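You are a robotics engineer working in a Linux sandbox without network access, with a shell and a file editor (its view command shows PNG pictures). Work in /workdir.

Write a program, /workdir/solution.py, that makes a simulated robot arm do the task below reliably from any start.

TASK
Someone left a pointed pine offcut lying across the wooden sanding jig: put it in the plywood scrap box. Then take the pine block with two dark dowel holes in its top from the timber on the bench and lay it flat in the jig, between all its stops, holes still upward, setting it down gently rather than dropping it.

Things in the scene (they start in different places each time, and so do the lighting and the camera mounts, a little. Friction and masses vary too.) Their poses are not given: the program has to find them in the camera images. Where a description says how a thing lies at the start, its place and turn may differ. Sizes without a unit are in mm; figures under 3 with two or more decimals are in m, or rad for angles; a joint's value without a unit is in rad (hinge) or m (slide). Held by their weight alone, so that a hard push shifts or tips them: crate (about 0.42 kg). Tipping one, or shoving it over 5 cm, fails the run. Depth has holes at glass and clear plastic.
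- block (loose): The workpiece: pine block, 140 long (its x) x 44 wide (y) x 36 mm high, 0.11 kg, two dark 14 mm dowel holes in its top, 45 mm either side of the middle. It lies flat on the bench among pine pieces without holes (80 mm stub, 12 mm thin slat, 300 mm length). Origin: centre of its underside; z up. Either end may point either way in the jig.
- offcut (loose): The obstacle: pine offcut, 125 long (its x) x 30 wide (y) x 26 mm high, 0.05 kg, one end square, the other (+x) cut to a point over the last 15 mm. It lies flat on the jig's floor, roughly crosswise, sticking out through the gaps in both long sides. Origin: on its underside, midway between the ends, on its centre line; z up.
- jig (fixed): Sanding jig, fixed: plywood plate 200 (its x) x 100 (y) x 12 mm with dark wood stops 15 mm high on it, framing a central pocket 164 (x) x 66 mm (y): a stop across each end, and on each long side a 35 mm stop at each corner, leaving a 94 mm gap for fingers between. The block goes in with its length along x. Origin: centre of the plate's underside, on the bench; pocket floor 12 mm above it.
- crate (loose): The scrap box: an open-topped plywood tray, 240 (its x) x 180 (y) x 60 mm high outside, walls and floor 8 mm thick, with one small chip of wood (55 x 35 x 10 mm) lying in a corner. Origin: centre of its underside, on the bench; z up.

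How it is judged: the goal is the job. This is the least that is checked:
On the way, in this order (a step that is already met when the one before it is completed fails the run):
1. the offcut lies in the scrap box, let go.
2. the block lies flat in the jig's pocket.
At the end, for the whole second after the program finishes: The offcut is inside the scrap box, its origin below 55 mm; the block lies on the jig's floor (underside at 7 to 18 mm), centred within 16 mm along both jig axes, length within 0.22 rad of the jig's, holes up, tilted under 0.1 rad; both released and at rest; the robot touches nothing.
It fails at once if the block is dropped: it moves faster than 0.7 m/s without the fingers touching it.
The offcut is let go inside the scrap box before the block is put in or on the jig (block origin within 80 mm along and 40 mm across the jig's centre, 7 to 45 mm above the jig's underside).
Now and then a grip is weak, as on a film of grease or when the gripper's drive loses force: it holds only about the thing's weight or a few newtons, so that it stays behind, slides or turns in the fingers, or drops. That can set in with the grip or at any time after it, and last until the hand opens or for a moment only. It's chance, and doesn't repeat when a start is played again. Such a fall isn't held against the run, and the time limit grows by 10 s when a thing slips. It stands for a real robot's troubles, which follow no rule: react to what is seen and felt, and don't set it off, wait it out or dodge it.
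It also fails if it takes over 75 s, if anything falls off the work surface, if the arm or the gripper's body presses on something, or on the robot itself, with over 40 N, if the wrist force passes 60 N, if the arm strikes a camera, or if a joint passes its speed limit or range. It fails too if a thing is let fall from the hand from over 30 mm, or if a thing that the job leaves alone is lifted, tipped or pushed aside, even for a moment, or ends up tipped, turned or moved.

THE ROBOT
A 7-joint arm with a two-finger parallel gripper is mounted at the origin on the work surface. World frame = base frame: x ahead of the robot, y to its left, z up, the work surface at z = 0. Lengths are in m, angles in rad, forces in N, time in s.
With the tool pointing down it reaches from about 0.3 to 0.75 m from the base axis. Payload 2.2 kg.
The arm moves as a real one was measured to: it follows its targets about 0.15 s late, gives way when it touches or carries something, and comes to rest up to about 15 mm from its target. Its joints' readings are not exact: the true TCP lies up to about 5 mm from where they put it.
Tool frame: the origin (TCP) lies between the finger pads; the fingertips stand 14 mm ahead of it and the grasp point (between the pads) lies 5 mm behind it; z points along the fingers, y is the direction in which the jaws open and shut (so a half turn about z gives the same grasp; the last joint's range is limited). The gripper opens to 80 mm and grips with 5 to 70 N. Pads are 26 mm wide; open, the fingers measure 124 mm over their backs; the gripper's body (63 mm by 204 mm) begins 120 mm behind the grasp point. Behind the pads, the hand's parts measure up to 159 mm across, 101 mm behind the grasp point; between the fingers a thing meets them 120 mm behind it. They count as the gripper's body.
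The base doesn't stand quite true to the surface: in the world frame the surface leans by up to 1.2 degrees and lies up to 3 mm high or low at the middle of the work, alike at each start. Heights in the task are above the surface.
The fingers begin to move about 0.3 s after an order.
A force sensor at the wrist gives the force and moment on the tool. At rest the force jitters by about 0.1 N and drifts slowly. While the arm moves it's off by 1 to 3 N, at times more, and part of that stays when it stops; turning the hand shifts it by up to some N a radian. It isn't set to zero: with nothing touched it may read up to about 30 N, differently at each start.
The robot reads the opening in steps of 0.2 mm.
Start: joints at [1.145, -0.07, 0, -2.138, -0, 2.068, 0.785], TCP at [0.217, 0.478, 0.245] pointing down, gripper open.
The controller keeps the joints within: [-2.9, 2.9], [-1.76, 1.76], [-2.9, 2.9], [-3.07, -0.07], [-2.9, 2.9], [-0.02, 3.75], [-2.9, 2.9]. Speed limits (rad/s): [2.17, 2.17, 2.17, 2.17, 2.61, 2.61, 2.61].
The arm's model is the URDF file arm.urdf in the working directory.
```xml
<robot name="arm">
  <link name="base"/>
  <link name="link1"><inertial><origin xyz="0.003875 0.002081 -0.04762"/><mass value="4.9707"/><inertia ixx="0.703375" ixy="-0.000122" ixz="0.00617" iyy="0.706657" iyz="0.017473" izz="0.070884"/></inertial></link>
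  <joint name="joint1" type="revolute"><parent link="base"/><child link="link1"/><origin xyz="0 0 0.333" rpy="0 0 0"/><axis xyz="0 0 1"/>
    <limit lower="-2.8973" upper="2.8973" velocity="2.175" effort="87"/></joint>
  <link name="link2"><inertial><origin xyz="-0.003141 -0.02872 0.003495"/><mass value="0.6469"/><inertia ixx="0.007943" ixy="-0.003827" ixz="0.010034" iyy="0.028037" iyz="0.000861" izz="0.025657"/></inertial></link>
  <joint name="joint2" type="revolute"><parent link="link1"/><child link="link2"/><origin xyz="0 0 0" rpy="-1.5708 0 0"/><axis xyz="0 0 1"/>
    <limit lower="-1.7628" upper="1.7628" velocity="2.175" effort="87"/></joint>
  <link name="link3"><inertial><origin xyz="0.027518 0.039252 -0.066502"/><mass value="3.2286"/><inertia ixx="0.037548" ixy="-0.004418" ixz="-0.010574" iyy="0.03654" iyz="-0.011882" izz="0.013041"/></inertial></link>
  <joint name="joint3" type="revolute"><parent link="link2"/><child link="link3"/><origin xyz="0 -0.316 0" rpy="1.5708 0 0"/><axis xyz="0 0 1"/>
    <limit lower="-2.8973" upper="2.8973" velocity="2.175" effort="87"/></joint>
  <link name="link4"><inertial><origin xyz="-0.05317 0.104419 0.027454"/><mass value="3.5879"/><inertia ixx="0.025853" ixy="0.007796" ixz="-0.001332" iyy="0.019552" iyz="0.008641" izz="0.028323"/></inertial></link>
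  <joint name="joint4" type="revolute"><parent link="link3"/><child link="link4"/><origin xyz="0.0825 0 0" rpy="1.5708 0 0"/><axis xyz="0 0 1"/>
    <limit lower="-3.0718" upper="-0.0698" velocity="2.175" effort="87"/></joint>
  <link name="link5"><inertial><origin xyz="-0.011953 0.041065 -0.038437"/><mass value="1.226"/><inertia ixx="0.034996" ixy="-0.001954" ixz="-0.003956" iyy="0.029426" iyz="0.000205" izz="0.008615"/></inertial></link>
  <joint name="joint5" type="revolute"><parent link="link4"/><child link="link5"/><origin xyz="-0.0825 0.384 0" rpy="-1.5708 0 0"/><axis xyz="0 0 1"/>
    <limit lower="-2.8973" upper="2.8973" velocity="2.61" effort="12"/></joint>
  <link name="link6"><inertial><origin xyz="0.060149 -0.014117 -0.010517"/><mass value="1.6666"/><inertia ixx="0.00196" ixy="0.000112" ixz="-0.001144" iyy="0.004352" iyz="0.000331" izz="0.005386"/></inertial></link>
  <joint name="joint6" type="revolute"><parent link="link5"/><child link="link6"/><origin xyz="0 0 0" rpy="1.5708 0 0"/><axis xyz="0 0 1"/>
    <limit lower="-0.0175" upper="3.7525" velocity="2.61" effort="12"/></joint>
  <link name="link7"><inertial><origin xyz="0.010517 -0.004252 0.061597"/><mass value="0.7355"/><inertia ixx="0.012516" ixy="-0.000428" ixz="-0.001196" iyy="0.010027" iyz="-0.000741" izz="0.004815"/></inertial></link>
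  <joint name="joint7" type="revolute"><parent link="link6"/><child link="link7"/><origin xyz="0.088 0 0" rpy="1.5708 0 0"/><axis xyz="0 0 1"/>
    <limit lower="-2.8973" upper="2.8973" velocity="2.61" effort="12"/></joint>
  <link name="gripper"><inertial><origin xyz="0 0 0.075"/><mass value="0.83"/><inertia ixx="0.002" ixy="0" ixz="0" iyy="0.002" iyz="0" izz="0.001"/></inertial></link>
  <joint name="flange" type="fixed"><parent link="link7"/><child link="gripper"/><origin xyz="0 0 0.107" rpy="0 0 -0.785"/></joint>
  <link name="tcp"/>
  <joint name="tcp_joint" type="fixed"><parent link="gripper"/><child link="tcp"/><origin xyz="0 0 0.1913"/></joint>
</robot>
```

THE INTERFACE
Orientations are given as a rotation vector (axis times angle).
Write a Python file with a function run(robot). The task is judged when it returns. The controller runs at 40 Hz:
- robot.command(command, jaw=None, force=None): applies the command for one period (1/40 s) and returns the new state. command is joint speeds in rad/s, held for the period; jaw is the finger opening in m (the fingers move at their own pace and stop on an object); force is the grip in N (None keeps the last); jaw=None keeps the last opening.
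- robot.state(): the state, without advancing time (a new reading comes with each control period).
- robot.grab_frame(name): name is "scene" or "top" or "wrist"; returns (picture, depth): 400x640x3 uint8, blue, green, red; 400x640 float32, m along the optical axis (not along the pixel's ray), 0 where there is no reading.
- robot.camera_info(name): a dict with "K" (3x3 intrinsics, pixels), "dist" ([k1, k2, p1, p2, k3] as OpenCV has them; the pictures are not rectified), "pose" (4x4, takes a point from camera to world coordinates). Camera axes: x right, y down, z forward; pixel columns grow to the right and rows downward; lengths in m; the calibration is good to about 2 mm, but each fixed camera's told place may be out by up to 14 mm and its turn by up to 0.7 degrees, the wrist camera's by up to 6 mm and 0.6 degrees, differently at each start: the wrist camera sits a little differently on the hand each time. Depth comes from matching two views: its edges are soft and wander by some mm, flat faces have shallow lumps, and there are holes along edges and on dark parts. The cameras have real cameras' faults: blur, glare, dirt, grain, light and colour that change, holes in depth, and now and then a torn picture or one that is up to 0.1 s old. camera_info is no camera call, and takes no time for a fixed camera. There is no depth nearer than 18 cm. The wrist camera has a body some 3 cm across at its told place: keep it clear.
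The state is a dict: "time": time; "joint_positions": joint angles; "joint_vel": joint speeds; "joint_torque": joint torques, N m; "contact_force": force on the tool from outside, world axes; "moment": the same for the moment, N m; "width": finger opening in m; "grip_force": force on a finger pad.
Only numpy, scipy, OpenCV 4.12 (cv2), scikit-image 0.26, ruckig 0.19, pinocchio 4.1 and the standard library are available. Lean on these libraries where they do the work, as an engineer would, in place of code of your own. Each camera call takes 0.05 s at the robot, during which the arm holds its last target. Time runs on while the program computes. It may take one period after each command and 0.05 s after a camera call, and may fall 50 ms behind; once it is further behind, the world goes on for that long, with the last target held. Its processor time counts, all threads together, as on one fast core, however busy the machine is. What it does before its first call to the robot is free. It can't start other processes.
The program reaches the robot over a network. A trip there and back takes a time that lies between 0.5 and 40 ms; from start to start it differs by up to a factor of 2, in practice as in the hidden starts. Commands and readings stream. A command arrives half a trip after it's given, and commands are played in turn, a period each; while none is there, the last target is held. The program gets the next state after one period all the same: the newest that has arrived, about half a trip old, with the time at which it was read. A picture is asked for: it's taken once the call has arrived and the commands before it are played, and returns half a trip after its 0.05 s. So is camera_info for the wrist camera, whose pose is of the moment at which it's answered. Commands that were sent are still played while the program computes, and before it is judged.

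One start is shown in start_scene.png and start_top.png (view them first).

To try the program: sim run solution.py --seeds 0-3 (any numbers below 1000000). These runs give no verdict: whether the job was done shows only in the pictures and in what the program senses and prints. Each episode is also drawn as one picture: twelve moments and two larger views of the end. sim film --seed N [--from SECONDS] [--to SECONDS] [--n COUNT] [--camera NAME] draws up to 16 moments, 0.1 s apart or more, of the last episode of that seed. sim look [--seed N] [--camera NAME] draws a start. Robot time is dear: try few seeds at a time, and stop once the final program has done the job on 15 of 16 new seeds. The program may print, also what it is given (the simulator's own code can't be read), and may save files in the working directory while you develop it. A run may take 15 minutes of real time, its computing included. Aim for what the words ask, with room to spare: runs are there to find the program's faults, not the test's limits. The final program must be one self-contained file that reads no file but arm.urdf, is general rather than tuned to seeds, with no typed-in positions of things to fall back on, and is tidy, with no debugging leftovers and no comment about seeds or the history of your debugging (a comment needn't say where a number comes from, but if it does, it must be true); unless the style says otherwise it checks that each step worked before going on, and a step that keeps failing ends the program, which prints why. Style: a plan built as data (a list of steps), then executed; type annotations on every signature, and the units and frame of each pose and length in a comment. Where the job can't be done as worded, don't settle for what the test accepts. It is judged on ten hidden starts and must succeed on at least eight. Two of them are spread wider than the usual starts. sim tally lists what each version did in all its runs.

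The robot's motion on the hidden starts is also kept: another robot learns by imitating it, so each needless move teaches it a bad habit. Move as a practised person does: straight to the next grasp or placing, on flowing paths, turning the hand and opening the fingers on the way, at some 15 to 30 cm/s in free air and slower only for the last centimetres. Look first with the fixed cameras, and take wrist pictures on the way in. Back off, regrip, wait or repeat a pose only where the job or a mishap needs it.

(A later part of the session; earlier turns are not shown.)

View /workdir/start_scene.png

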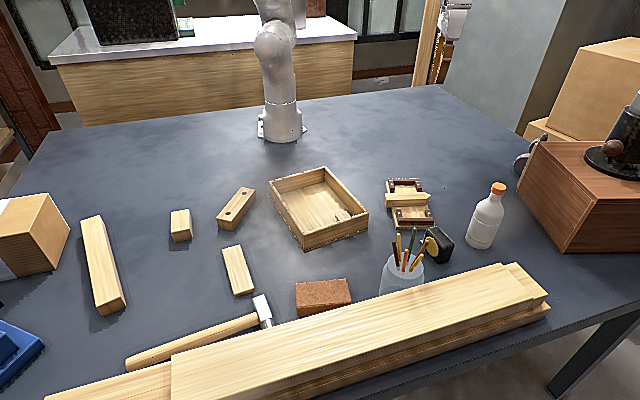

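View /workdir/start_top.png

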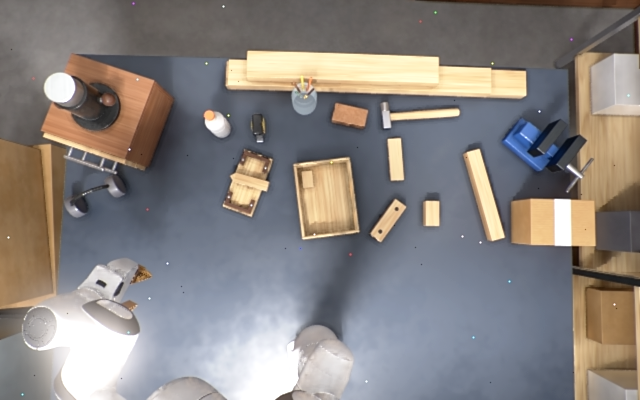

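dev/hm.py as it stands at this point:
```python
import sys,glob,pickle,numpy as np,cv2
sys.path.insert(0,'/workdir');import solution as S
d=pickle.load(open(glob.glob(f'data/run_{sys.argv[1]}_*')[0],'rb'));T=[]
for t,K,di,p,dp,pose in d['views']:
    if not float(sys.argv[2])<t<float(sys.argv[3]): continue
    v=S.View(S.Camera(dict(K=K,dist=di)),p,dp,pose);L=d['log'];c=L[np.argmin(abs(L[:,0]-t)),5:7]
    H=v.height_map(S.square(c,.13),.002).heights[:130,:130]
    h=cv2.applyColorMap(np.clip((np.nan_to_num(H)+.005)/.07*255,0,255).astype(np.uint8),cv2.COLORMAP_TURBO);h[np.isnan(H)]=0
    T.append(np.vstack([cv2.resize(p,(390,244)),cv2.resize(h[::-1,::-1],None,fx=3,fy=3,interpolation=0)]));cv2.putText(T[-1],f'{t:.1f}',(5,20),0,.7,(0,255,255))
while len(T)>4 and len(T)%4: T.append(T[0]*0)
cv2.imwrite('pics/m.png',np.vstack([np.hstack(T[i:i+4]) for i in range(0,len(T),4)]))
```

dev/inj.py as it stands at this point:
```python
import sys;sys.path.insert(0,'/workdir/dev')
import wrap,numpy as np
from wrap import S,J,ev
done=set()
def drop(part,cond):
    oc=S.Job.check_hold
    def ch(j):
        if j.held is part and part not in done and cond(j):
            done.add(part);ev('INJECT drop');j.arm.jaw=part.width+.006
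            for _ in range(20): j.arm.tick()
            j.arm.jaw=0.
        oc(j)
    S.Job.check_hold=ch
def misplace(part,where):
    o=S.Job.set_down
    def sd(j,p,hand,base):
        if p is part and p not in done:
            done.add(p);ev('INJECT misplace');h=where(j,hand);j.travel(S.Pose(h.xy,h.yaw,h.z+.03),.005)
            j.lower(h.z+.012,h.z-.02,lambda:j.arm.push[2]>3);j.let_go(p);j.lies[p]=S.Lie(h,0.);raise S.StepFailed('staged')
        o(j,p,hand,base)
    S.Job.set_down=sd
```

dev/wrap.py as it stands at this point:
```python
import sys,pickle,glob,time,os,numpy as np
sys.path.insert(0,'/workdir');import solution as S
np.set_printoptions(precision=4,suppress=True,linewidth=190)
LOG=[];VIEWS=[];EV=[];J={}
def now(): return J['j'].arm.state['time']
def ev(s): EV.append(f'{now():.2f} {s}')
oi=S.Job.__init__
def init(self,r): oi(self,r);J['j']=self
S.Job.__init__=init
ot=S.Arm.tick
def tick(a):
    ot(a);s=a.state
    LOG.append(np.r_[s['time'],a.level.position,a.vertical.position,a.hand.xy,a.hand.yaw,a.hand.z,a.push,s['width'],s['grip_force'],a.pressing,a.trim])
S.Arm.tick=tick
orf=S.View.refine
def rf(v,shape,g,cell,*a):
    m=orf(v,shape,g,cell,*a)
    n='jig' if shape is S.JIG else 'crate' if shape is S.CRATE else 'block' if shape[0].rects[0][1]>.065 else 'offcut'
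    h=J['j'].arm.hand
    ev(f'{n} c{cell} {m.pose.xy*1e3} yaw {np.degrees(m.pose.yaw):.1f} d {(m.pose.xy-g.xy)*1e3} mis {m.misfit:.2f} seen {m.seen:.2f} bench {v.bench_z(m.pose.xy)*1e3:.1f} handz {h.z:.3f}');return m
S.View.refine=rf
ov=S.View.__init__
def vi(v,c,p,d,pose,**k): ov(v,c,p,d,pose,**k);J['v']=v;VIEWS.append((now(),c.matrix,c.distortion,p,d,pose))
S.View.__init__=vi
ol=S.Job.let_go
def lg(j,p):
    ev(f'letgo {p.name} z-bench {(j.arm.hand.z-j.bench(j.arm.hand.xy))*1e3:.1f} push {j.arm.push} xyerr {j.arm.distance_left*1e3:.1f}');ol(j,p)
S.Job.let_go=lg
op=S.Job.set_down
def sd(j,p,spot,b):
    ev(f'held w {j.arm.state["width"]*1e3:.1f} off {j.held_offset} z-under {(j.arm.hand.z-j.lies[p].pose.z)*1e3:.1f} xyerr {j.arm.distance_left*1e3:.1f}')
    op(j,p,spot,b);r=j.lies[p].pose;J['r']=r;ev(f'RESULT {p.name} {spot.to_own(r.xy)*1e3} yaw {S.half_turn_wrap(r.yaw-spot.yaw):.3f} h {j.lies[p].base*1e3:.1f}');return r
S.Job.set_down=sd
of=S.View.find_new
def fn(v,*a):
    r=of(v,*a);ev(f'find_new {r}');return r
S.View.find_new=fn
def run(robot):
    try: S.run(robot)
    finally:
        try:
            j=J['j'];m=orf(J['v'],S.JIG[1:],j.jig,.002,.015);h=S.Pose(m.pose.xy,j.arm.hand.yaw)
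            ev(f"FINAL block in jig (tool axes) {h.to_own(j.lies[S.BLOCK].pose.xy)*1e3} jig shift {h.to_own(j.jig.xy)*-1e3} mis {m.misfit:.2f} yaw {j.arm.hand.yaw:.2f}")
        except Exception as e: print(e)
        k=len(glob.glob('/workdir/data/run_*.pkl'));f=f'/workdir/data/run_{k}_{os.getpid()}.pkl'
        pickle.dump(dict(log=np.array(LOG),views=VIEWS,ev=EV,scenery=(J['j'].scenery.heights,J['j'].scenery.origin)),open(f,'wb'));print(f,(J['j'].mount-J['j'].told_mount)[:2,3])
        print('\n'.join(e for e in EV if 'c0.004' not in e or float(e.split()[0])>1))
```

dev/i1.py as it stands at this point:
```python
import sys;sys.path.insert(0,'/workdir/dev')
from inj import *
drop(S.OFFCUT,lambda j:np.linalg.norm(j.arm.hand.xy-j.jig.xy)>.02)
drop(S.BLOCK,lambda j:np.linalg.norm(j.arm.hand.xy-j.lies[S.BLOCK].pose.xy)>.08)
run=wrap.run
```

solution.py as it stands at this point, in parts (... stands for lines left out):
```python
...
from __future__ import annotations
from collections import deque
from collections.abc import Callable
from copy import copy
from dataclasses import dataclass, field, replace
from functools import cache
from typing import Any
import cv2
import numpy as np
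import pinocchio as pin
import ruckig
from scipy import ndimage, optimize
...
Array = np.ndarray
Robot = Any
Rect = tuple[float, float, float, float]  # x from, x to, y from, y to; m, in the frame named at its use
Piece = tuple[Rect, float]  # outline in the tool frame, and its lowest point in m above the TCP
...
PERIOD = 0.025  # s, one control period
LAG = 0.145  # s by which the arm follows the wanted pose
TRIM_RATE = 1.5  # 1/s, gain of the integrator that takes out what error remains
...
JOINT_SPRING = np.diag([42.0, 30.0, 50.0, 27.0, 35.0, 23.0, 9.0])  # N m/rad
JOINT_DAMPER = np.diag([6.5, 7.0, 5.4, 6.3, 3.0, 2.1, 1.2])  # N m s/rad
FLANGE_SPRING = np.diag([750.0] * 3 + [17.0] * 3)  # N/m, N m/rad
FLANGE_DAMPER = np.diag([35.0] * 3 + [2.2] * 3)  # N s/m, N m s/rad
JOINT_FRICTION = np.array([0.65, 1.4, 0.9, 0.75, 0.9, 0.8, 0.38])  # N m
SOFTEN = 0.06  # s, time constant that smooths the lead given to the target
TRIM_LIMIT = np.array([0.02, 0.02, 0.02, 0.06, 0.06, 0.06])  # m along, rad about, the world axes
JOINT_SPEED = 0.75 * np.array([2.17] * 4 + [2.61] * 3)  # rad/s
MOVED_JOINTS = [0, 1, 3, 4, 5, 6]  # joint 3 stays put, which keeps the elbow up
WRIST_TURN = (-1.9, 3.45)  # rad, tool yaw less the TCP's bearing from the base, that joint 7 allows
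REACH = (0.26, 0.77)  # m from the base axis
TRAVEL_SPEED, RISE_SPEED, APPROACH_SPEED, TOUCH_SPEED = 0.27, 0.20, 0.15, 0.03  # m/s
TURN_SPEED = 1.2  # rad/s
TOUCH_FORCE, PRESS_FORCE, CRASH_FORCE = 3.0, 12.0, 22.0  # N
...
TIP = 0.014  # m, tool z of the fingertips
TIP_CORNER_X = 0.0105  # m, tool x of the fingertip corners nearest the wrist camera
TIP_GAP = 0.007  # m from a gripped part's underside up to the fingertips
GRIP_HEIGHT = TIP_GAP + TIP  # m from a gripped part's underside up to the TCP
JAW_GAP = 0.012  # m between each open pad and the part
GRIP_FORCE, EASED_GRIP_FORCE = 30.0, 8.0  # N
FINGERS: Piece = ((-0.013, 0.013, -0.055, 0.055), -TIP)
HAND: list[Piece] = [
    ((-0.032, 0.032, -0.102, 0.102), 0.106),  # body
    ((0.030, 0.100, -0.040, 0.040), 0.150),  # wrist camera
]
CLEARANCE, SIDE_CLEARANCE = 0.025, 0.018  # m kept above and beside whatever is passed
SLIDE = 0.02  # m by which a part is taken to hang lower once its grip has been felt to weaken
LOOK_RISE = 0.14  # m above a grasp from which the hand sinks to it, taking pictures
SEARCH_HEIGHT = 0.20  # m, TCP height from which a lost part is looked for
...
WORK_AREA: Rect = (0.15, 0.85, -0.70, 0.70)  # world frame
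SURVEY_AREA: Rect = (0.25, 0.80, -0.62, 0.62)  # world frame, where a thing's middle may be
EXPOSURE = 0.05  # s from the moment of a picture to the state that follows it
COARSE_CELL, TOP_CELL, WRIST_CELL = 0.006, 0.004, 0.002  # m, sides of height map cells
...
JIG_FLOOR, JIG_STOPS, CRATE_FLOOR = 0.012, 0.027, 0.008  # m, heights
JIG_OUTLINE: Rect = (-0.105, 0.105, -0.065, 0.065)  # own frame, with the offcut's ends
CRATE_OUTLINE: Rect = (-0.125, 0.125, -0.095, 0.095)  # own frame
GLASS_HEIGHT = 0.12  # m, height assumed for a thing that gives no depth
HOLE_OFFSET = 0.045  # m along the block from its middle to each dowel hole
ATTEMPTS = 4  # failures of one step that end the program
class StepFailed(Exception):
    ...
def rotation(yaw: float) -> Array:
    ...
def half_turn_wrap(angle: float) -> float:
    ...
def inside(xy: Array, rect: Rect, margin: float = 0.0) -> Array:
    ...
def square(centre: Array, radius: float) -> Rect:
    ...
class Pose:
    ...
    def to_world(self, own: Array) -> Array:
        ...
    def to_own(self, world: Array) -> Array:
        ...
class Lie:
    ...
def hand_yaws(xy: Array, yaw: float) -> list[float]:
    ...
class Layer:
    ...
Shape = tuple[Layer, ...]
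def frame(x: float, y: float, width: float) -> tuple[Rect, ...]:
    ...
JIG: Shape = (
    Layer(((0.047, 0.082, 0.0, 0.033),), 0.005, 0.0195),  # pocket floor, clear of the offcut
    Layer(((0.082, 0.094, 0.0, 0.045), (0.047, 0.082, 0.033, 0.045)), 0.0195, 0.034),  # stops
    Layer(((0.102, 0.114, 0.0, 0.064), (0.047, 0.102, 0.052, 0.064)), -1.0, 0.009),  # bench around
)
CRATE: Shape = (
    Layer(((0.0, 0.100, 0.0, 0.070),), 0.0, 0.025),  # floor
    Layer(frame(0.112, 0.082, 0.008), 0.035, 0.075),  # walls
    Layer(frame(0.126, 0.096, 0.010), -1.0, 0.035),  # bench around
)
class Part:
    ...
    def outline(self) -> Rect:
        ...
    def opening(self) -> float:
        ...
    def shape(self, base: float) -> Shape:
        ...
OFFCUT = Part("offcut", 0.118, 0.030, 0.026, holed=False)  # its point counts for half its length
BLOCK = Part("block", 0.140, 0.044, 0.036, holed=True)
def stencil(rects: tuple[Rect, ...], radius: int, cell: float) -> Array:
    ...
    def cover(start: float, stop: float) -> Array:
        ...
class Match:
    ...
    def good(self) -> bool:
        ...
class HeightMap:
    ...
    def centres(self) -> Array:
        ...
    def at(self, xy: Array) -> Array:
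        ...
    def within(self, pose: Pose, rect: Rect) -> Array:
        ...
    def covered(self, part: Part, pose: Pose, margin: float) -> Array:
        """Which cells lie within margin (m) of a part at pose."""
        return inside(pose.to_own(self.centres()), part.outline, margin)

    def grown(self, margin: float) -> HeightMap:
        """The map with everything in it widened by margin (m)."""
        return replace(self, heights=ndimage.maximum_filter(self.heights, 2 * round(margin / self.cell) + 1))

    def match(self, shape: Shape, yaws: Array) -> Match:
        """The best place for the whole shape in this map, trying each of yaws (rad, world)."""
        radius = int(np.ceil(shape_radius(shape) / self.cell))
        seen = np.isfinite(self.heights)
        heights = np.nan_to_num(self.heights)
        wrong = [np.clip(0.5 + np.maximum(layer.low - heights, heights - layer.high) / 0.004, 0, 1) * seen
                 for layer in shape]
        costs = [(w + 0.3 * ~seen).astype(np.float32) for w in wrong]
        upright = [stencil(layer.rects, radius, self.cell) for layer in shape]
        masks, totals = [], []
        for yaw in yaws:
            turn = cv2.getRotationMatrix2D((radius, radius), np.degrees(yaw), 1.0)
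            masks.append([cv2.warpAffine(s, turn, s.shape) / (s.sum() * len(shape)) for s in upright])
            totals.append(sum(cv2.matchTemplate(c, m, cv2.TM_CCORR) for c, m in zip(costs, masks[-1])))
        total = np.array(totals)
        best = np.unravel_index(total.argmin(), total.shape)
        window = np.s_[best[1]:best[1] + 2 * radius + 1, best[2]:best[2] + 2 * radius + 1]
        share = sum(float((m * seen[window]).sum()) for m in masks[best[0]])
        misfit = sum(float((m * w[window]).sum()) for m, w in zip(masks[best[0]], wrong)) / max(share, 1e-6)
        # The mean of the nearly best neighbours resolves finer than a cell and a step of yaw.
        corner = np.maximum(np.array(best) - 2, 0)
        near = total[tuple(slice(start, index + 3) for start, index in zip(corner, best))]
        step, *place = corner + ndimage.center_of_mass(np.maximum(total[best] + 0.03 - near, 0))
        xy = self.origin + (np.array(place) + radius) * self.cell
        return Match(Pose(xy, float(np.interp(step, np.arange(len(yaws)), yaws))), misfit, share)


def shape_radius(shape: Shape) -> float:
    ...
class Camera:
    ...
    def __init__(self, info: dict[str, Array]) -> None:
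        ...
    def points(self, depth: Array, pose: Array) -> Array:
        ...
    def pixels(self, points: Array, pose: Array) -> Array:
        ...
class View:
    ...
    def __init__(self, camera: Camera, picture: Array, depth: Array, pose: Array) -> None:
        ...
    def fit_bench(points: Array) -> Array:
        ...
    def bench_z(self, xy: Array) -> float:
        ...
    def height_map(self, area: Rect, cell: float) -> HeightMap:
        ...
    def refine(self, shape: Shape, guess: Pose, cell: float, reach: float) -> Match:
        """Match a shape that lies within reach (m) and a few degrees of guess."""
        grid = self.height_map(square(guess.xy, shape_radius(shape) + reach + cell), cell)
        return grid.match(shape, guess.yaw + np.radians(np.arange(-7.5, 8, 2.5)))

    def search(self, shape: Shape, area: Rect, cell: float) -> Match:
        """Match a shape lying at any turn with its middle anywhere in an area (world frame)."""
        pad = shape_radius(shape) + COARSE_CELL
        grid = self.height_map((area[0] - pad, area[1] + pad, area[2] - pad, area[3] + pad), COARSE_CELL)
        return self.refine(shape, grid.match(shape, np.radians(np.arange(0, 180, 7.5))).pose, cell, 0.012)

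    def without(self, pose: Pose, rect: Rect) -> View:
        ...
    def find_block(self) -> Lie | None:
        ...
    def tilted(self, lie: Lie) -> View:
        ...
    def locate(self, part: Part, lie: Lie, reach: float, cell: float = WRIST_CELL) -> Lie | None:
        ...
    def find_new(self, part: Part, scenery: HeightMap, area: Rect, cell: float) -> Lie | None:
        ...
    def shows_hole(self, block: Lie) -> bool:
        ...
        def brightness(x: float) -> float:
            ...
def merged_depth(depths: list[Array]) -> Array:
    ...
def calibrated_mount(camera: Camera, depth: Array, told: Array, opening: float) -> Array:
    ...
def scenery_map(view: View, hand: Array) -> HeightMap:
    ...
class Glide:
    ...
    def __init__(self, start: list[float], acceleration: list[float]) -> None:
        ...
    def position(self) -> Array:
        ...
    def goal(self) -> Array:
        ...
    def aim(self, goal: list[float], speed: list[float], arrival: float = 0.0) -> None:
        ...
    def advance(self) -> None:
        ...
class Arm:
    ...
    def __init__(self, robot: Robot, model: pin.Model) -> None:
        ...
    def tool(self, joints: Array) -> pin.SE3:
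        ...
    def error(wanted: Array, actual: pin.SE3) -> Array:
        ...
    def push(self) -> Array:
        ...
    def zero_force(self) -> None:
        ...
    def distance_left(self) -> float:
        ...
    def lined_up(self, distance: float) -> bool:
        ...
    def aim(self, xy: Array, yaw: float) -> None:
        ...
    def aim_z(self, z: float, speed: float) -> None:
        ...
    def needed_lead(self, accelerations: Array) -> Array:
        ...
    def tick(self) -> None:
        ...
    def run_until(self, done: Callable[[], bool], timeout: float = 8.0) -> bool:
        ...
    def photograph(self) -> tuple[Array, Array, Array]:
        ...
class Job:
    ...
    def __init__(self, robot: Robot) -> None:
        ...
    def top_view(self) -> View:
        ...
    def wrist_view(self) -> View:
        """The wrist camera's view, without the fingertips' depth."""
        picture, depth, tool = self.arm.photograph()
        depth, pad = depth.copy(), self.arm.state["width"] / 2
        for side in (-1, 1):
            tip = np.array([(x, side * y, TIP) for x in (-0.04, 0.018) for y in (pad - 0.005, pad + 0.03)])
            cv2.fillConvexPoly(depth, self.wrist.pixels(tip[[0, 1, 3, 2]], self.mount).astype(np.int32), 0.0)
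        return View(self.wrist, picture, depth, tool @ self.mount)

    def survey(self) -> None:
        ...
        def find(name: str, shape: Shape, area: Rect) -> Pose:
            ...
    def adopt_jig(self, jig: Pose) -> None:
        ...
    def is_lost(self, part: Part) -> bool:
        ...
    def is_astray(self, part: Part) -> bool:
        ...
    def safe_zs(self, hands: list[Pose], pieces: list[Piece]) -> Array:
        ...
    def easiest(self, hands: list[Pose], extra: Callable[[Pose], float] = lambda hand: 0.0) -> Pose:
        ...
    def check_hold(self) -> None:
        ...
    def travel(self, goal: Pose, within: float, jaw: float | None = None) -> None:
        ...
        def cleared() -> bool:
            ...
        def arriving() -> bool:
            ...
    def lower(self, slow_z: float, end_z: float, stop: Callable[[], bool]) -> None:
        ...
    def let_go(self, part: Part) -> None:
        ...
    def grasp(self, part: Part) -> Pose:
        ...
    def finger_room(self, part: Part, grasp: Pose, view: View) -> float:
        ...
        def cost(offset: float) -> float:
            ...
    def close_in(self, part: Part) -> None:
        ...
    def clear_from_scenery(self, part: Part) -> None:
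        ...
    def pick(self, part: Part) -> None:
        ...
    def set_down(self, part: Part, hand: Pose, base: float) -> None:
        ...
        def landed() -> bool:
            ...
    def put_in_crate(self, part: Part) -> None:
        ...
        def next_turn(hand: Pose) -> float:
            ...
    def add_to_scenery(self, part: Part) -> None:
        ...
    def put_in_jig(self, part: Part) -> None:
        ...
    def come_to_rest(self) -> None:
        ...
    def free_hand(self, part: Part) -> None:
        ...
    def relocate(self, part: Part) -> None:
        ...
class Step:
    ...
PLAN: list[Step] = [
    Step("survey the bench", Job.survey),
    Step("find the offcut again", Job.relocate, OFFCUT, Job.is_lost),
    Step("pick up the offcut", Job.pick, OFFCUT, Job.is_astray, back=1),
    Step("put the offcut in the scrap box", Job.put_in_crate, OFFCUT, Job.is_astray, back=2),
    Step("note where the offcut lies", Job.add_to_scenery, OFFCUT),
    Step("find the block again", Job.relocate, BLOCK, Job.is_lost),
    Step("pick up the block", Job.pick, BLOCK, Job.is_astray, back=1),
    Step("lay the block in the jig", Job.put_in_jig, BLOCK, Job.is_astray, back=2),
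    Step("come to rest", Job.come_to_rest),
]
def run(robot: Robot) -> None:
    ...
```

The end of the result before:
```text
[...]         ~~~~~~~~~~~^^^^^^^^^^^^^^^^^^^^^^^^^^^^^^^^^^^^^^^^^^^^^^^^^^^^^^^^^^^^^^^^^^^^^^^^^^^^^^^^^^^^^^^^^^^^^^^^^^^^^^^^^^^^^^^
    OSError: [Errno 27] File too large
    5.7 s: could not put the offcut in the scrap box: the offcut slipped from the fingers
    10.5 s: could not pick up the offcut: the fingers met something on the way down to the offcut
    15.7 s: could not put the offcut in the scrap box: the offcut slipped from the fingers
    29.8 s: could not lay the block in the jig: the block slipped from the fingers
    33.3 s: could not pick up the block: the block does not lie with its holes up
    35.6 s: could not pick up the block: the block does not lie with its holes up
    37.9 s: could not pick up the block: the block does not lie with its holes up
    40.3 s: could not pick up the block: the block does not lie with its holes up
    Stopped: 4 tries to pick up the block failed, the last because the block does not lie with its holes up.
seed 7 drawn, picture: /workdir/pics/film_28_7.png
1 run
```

```bash
cd /workdir; python3 -c "
import pickle,glob;print('\n'.join(pickle.load(open(glob.glob('data/run_11_*')[0],'rb'))['ev']))"; ls -la data | tail -8; python3 dev/hm.py 11 12 20; sim film --seed 7 --from 5 --to 33 --n 16 --camera wrist
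```

View /workdir/pics/m.png

View /workdir/pics/film_28_7.png

```text
0.00 jig c0.004 [504.5974  49.8667] yaw 163.0 d [ 1.3338 -0.5156] mis 0.17 seen 1.00 bench 1.4 handz 0.244
0.00 crate c0.004 [399.3514 386.633 ] yaw 7.1 d [-0.8682  0.6666] mis 0.13 seen 0.91 bench 9.2 handz 0.244
0.00 block c0.004 [ 689.4326 -181.5716] yaw 97.1 d [ 0.4025 -0.1505] mis 0.08 seen 0.96 bench -5.2 handz 0.244
0.00 block c0.004 [ 689.2624 -180.9049] yaw 98.2 d [-0.1702  0.6668] mis 0.08 seen 0.96 bench -5.2 handz 0.244
0.00 offcut c0.004 [513.412   52.2163] yaw 75.5 d [2.1291 1.1392] mis 0.11 seen 0.99 bench 1.3 handz 0.244
3.08 offcut c0.002 [514.4001  53.8182] yaw 75.8 d [0.9881 1.6019] mis 0.04 seen 0.60 bench -3.7 handz 0.143
3.16 jig c0.002 [506.4479  46.3884] yaw 165.1 d [ 1.8505 -3.4783] mis 0.03 seen 0.67 bench -3.7 handz 0.130
3.38 offcut c0.002 [513.9029  54.6054] yaw 73.5 d [-0.4973  0.7872] mis 0.05 seen 0.59 bench -2.5 handz 0.106
3.46 jig c0.002 [506.9409  46.3207] yaw 165.3 d [ 0.493  -0.0677] mis 0.04 seen 0.59 bench -2.5 handz 0.096
4.88 held w 28.5 off 0.0 z-under 22.6 xyerr 1.0
8.03 letgo offcut z-bench 31.4 push [ 0.453  -0.9992  3.0111] xyerr 0.9
9.11 offcut c0.002 [381.3222 382.605 ] yaw 38.8 d [-0.5257  1.9865] mis 0.05 seen 0.58 bench 2.0 handz 0.088
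9.11 RESULT offcut [0.9216 1.8366] yaw -0.047 h 9.1
12.21 block c0.002 [ 687.3634 -183.2345] yaw 99.2 d [-4.2425  1.2163] mis 0.04 seen 0.54 bench -5.3 handz 0.138
12.52 block c0.002 [ 686.8269 -179.2221] yaw 98.1 d [-0.5365  4.0124] mis 0.06 seen 0.55 bench -5.3 handz 0.102
12.72 block c0.002 [ 685.1743 -183.1609] yaw 92.9 d [-1.6527 -3.9388] mis 0.07 seen 0.58 bench -5.2 handz 0.077
14.62 held w 43.9 off 0.0 z-under 22.0 xyerr 0.8
17.62 letgo block z-bench 34.0 push [-4.4116 -1.7673  9.4547] xyerr 2.5
18.68 block c0.002 [508.9497  42.3098] yaw 169.2 d [ 2.0088 -4.0109] mis 0.04 seen 0.52 bench -2.5 handz 0.089
18.68 RESULT block [-2.9612  3.3696] yaw 0.069 h 12.9
19.25 FINAL block in jig (tool axes) [-4.8554  2.1167] jig shift [1.9026 1.2603] mis 0.01 yaw 2.89
-rw-r--r-- 1 agent agent 14453457 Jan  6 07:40 run_2_9023.pkl
-rw-r--r-- 1 agent agent 14453958 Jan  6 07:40 run_3_9018.pkl
-rw-r--r-- 1 agent agent 14454958 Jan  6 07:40 run_4_9019.pkl
-rw-r--r-- 1 agent agent 14476654 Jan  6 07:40 run_5_9020.pkl
-rw-r--r-- 1 agent agent 14457137 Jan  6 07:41 run_6_10941.pkl
-rw-r--r-- 1 agent agent 14450530 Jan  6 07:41 run_7_10971.pkl
-rw-r--r-- 1 agent agent 14672645 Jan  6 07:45 run_8_16591.pkl
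-rw-r--r-- 1 agent agent 14679693 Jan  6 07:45 run_9_16590.pkl
picture: /workdir/pics/part_1_7.png
```

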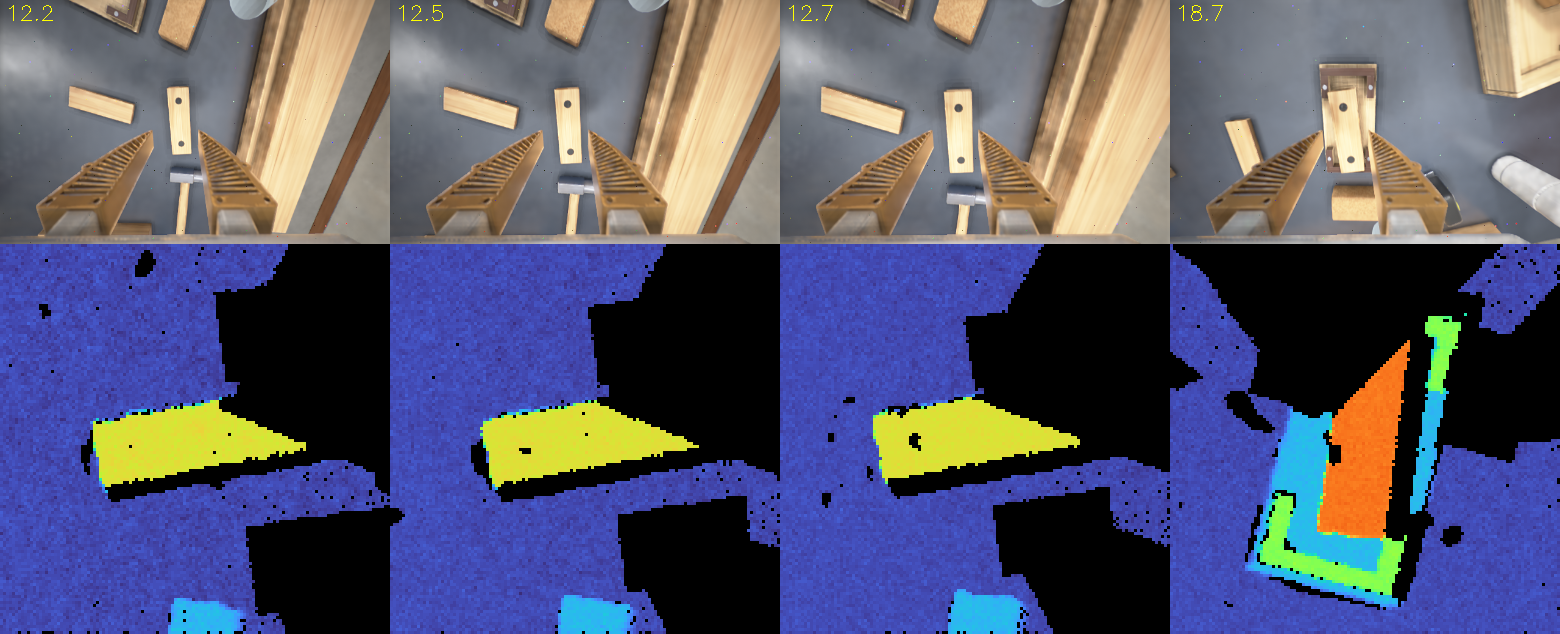

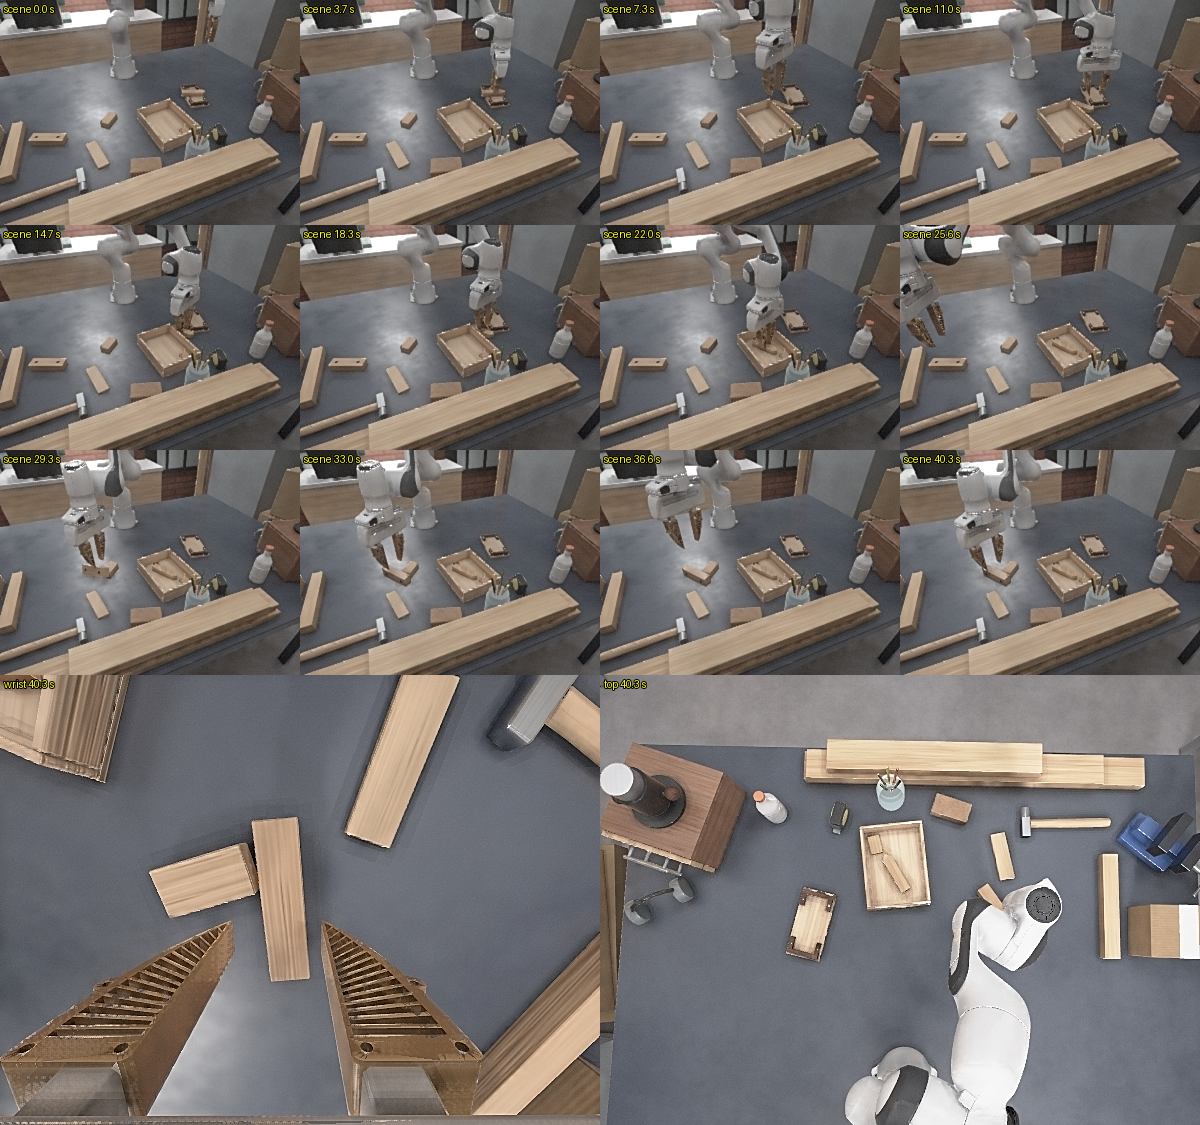

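```bash
cd /workdir; rm data/run_14_*; touch data/run_14_x.pkl; python3 - <<'E'
s=open('solution.py').read()
def rep(a,b):
    global s
    assert s.count(a)==1,a
    s=s.replace(a,b)
rep('''yaws: Array) -> Match:
        """The best place for the whole shape in this map, trying each of yaws (rad, world)."""''','''yaws: Array, doubt: float) -> Match:
        """The best place for the whole shape in this map, trying each of yaws (rad, world).
        A cell at a wrong height costs 1 and an unseen one costs doubt."""''')
rep("w + 0.3 * ~seen","w + doubt * ~seen")
rep("np.arange(-7.5, 8, 2.5)))","np.arange(-8, 9, 2)), doubt=DOUBT)")
rep("        return self.refine(shape, grid.match(shape, np.radians(np.arange(0, 180, 7.5))).pose, cell, 0.012)","        rough = grid.match(shape, np.radians(np.arange(0, 180, 7.5)), doubt=0.3)\n        return self.refine(shape, rough.pose, cell, 0.012)")
rep("(-0.04, 0.018) for y in (pad - 0.005, pad + 0.03)","(-0.03, 0.017) for y in (pad - 0.004, pad + 0.02)")
rep("total[best] + 0.03 - near","total[best] + NEAR - near")
open('solution.py','w').write(s)
s=open('dev/wrap.py').read()
s=s.replace("c.distortion,p,d,pose)","c.distortion,p,d.astype(np.float16),pose)").replace("views=VIEWS,","views=VIEWS[:24],")
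open('dev/wrap.py','w').write(s)
E
sed -i 's/,p,dp,pose)/,p,dp.astype(np.float32),pose)/' dev/hm.py
cat > dev/acc.py <<'E'
import sys,glob,pickle,re,numpy as np,cv2
sys.path.insert(0,'/workdir');import solution as S
np.set_printoptions(precision=2,suppress=True,linewidth=190)
C=[];cam=None
for k in range(1,14):
    d=pickle.load(open(glob.glob(f'data/run_{k}_*')[0],'rb'))
    for e in d['ev']:
        m=re.match(r'([\d.]+) (block|offcut|jig) c0.002 \[ *(\S+) +(\S+) *\] yaw (\S+).* handz (\S+)',e)
        if not m or float(m[6])>.17: continue
        t,K,di,p,dp,pose=max((v for v in d['views'] if v[0]<=float(m[1])+.006),key=lambda v:v[0])
        cam=cam or S.Camera(dict(K=K,dist=di));v=S.View(cam,p,dp.astype(np.float32),pose)
        g=S.Pose(np.array([float(m[3]),float(m[4])])/1e3,np.radians(float(m[5])));ref=None
        if m[2]=='jig': base=0
        else:
            part=S.BLOCK if m[2]=='block' else S.OFFCUT;base=np.median(v.height_map(S.square(g.xy,.04),.004).within(g,(-.03,.03,-.008,.008)))-part.thickness
        if m[2]=='block':
            H=[]
            for sg in (-1,1):
                s=np.mgrid[-.014:.0141:.0005,-.014:.0141:.0005].reshape(2,-1).T;xy=g.to_world(s+(sg*.045,0))
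                px=cam.pixels(np.c_[xy,np.full(len(xy),v.bench_z(g.xy)+base+.036)],pose);r=S.ndimage.map_coordinates(p[...,2].astype(float),px.T[::-1],order=1)
                w=r<(np.percentile(r,5)+np.percentile(r,70))/2;H.append((xy[w].mean(0),w.mean(),np.percentile(r,8)/np.percentile(r,70)))
            if all(.14<h[1]<.24 for h in H): ref=S.Pose((H[0][0]+H[1][0])/2,np.arctan2(*(H[1][0]-H[0][0])[::-1]))
        C.append((k,t,m[2],v,g,base,ref))
rng=np.random.default_rng(0)
for S.DOUBT,S.NEAR in ((.3,.03),(.1,.03),(.03,.03),(0,.03),(0,.01),(.03,.01)):
    E=[];P={};last={};seen=[]
    for k,t,n,v,g,base,ref in C:
        sh=S.JIG if n=='jig' else (S.BLOCK if n=='block' else S.OFFCUT).shape(base)
        m=v.refine(sh,S.Pose(g.xy+rng.uniform(-.02,.02,2),g.yaw+rng.uniform(-.03,.03)),.002,.04);r=m.pose;seen.append((m.seen,m.misfit))
        if ref: h=S.Pose(ref.xy,ref.yaw if (v.pose[:2,3]-ref.xy)@S.rotation(ref.yaw)[:,0]>0 else ref.yaw+np.pi);E.append([*h.to_own(r.xy)*1e3,np.degrees(S.half_turn_wrap(r.yaw-ref.yaw))])
        if (k,n) in last and t-last[k,n][0]<.5: P.setdefault(n,[]).append([*last[k,n][1].to_own(r.xy)*1e3,np.degrees(S.half_turn_wrap(r.yaw-last[k,n][1].yaw))])
        last[k,n]=(t,r)
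    E=np.array(E);print(S.DOUBT,S.NEAR,len(E),'vs holes',E.mean(0),E.std(0),abs(E).max(0),{n:np.abs(p).max(0) for n,p in P.items()},np.min(seen,0)[0].round(2),np.max(seen,0)[1].round(2))
E
OMP_NUM_THREADS=1 python3 dev/acc.py;  sim film --seed 7 --from 6 --to 19 --n 16 --camera wrist
```

View /workdir/pics/part_2_7.png

```text
0.3 0.03 41 vs holes [ 2.71  1.39 -1.84] [0.89 0.73 1.14] [7.07 4.07 6.39] {'offcut': array([5.03, 1.67, 3.34]), 'jig': array([0.58, 0.4 , 0.36]), 'block': array([3.26, 2.57, 6.06])} 0.52 0.09
0.1 0.03 41 vs holes [ 2.13  0.91 -0.83] [0.65 0.73 0.9 ] [4.46 3.01 3.92] {'offcut': array([2.75, 0.74, 2.01]), 'jig': array([0.44, 0.27, 0.53]), 'block': array([1.22, 0.69, 1.34])} 0.49 0.08
0.03 0.03 41 vs holes [ 1.93  0.87 -0.75] [0.56 0.72 0.9 ] [3.2  3.08 4.19] {'offcut': array([1.45, 0.54, 2.29]), 'jig': array([0.56, 0.5 , 0.3 ]), 'block': array([0.9 , 0.51, 1.04])} 0.45 0.09
0 0.03 41 vs holes [ 1.88  0.85 -0.68] [0.54 0.69 0.86] [3.42 2.77 3.77] {'offcut': array([1.38, 0.78, 2.94]), 'jig': array([0.6 , 0.34, 0.25]), 'block': array([1.15, 0.42, 1.55])} 0.01 1.0
0 0.01 41 vs holes [ 1.54  0.62 -0.48] [0.57 0.73 1.  ] [2.95 3.61 5.25] {'offcut': array([1.21, 0.75, 1.9 ]), 'jig': array([0.85, 0.68, 0.9 ]), 'block': array([0.72, 0.45, 0.65])} 0.46 0.09
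0.03 0.01 41 vs holes [ 1.55  0.63 -0.54] [0.55 0.76 1.  ] [3.12 3.57 5.11] {'offcut': array([1.57, 0.87, 1.13]), 'jig': array([0.49, 0.52, 0.65]), 'block': array([0.88, 0.62, 0.53])} 0.47 0.08
picture: /workdir/pics/part_2_7.png
```

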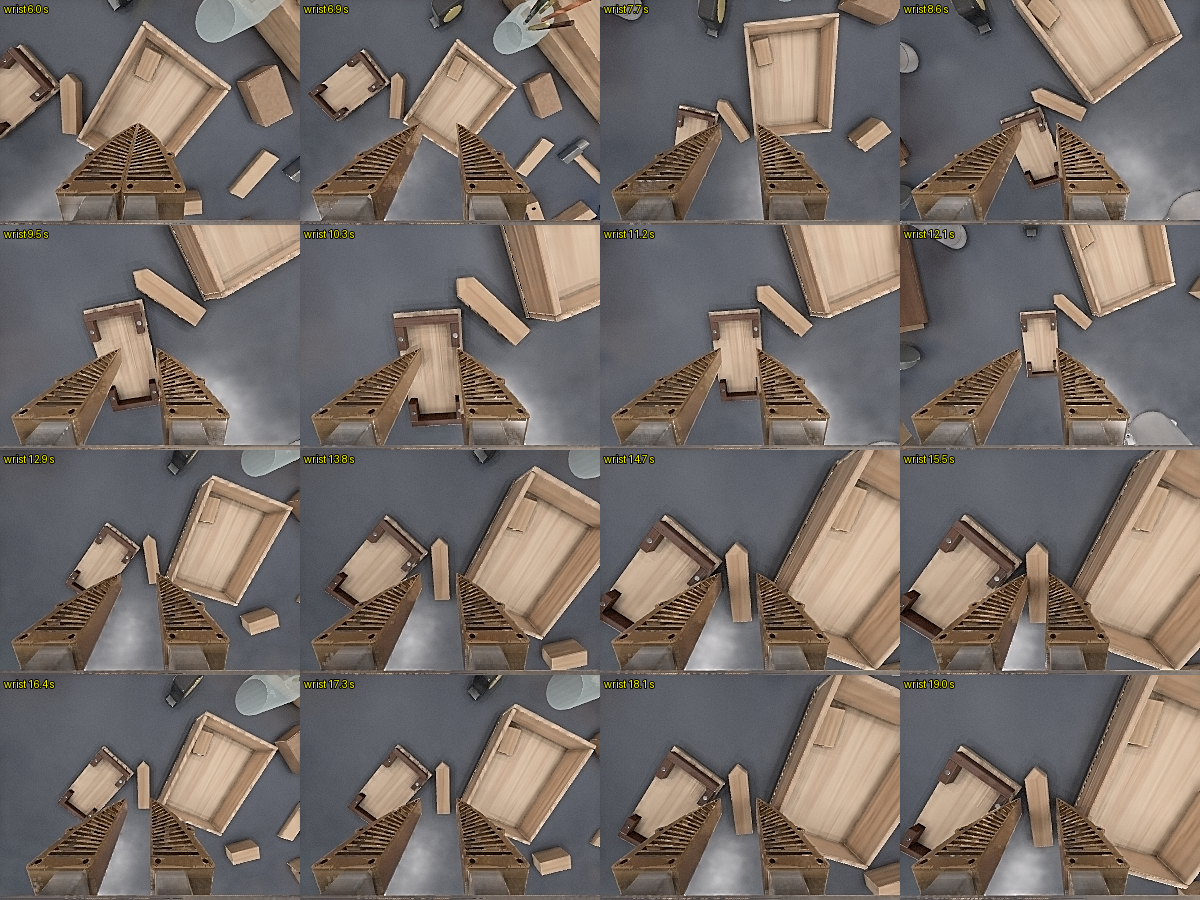

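```bash
cd /workdir; sed -i 's/doubt=DOUBT/doubt=0.04/; s/+ NEAR - near/+ 0.015 - near/' solution.py
cat > dev/i1.py <<'E'
import sys;sys.path.insert(0,'/workdir/dev')
from inj import *
drop(S.OFFCUT,lambda j:np.linalg.norm(j.arm.hand.xy-j.jig.xy)>.02)
S.PLAN[:]=S.PLAN[:4]
run=wrap.run
E
sim run dev/i1.py --seeds 7; python3 dev/hm.py 15 5 13
```

View /workdir/pics/m.png

```text
seed 7: ran (24.37 s, 0.37 s of it while the program computed)
  peaks (forces smoothed over 0.04 s; joint_speed as a share of its limit): {'wrist_N': 3.78, 'joint_speed': 0.27}
  printed:
    5.8 s: could not put the offcut in the scrap box: the offcut slipped from the fingers
    10.2 s: could not pick up the offcut: the jaws closed to 24 mm, not on the offcut
    14.5 s: could not pick up the offcut: the jaws closed to 24 mm, not on the offcut
    18.8 s: could not pick up the offcut: the jaws closed to 24 mm, not on the offcut
    23.1 s: could not pick up the offcut: the jaws closed to 24 mm, not on the offcut
    Stopped: 4 tries to pick up the offcut failed, the last because the jaws closed to 24 mm, not on the offcut.
    /workdir/data/run_15_28519.pkl [0.0022 0.0015]
    2.22 offcut c0.002 [416.0292 279.8792] yaw 69.5 d [4.7252 8.6864] mis 0.03 seen 0.65 bench 4.1 handz 0.153
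    2.30 jig c0.002 [416.7022 279.6352] yaw 169.0 d [ 2.175  -0.7809] mis 0.03 seen 0.81 bench 4.1 handz 0.140
    2.52 offcut c0.002 [416.1223 280.4676] yaw 69.5 d [0.0931 0.5884] mis 0.03 seen 0.60 bench 4.2 handz 0.115
    2.60 jig c0.002 [416.9871 280.0377] yaw 169.0 d [0.2849 0.4025] mis 0.03 seen 0.74 bench 4.1 handz 0.106
    4.08 held w 27.9 off 0.0 z-under 22.6 xyerr 0.7
    4.80 INJECT drop
    6.95 offcut c0.002 [488.0339 155.0068] yaw 37.1 d [ 0.0649 -1.9118] mis 0.05 seen 0.60 bench 3.0 handz 0.194
    6.95 offcut c0.002 [487.7064 154.7932] yaw 37.0 d [-0.3275 -0.2136] mis 0.05 seen 0.60 bench 2.9 handz 0.194
    6.95 find_new Lie(pose=Pose(xy=array([0.4877, 0.1548]), yaw=0.6451256235345733, z=0.008399829890631049), base=0.005454714469898466, slope=array([ 0.0069, -0.0197]))
    8.24 offcut c0.002 [492.6024 160.0168] yaw 36.6 d [4.896  5.2236] mis 0.02 seen 0.67 bench 2.3 handz 0.144
    8.52 offcut c0.002 [493.9463 160.8172] yaw 36.6 d [1.3439 0.8005] mis 0.02 seen 0.61 bench 1.5 handz 0.109
    10.18 letgo offcut z-bench 27.4 push [ 0.0403  0.1328 -0.2729] xyerr 1.9
    11.85 offcut c0.002 [491.4521 161.9867] yaw 37.5 d [-7.5554 -3.5065] mis 0.03 seen 0.69 bench 2.5 handz 0.192
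    11.85 offcut c0.002 [491.4528 161.9836] yaw 37.7 d [ 0.0007 -0.0031] mis 0.03 seen 0.70 bench 2.3 handz 0.192
    11.85 find_new Lie(pose=Pose(xy=array([0.4915, 0.162 ]), yaw=0.6582909243975266, z=0.007735898879231703), base=0.005389730156197752, slope=array([-0.0188,  0.0127]))
    12.61 offcut c0.002 [491.4956 162.1407] yaw 36.8 d [0.0428 0.1571] mis 0.02 seen 0.62 bench 1.2 handz 0.141
    12.89 offcut c0.002 [491.8539 162.3036] yaw 36.4 d [0.3583 0.163 ] mis 0.02 seen 0.59 bench 2.5 handz 0.108
    14.47 letgo offcut z-bench 27.5 push [ 0.1291 -0.926  -0.7155] xyerr 0.5
    16.14 offcut c0.002 [490.2366 163.0547] yaw 36.8 d [-6.688  -2.3197] mis 0.03 seen 0.71 bench 3.3 handz 0.194
    16.14 offcut c0.002 [490.4247 163.1324] yaw 36.8 d [0.1881 0.0777] mis 0.03 seen 0.71 bench 3.2 handz 0.194
    16.14 find_new Lie(pose=Pose(xy=array([0.4904, 0.1631]), yaw=0.6427702503977779, z=0.008192044626777046), base=0.005023968006935354, slope=array([ 0.0018, -0.0217]))
    16.90 offcut c0.002 [491.3373 163.4915] yaw 36.9 d [0.9126 0.3592] mis 0.02 seen 0.62 bench 2.5 handz 0.143
    17.20 offcut c0.002 [491.3961 163.9098] yaw 36.6 d [0.0587 0.4182] mis 0.02 seen 0.58 bench 1.6 handz 0.106
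    18.78 letgo offcut z-bench 27.8 push [-0.7082  0.093  -0.9099] xyerr 0.7
    20.46 offcut c0.002 [488.7161 163.8736] yaw 37.1 d [-7.7811 -3.1936] mis 0.03 seen 0.71 bench 2.4 handz 0.193
    20.46 offcut c0.002 [488.9301 164.1276] yaw 37.0 d [0.214 0.254] mis 0.03 seen 0.70 bench 2.4 handz 0.193
    20.46 find_new Lie(pose=Pose(xy=array([0.4889, 0.1641]), yaw=0.6459064688437144, z=0.007383643223440397), base=0.005014594093679765, slope=array([-0.0125,  0.0126]))
    21.22 offcut c0.002 [489.5196 165.2342] yaw 36.5 d [0.5895 1.1066] mis 0.02 seen 0.64 bench 2.6 handz 0.142
    21.52 offcut c0.002 [489.7908 165.3038] yaw 36.5 d [0.2712 0.0696] mis 0.02 seen 0.58 bench 2.6 handz 0.105
    23.07 FINAL block in jig (tool axes) [-372.4287 -634.51  ] jig shift [-3.815   2.1337] mis 0.01 yaw 0.64
seed 7 drawn, picture: /workdir/pics/film_29_7.png
1 run
```

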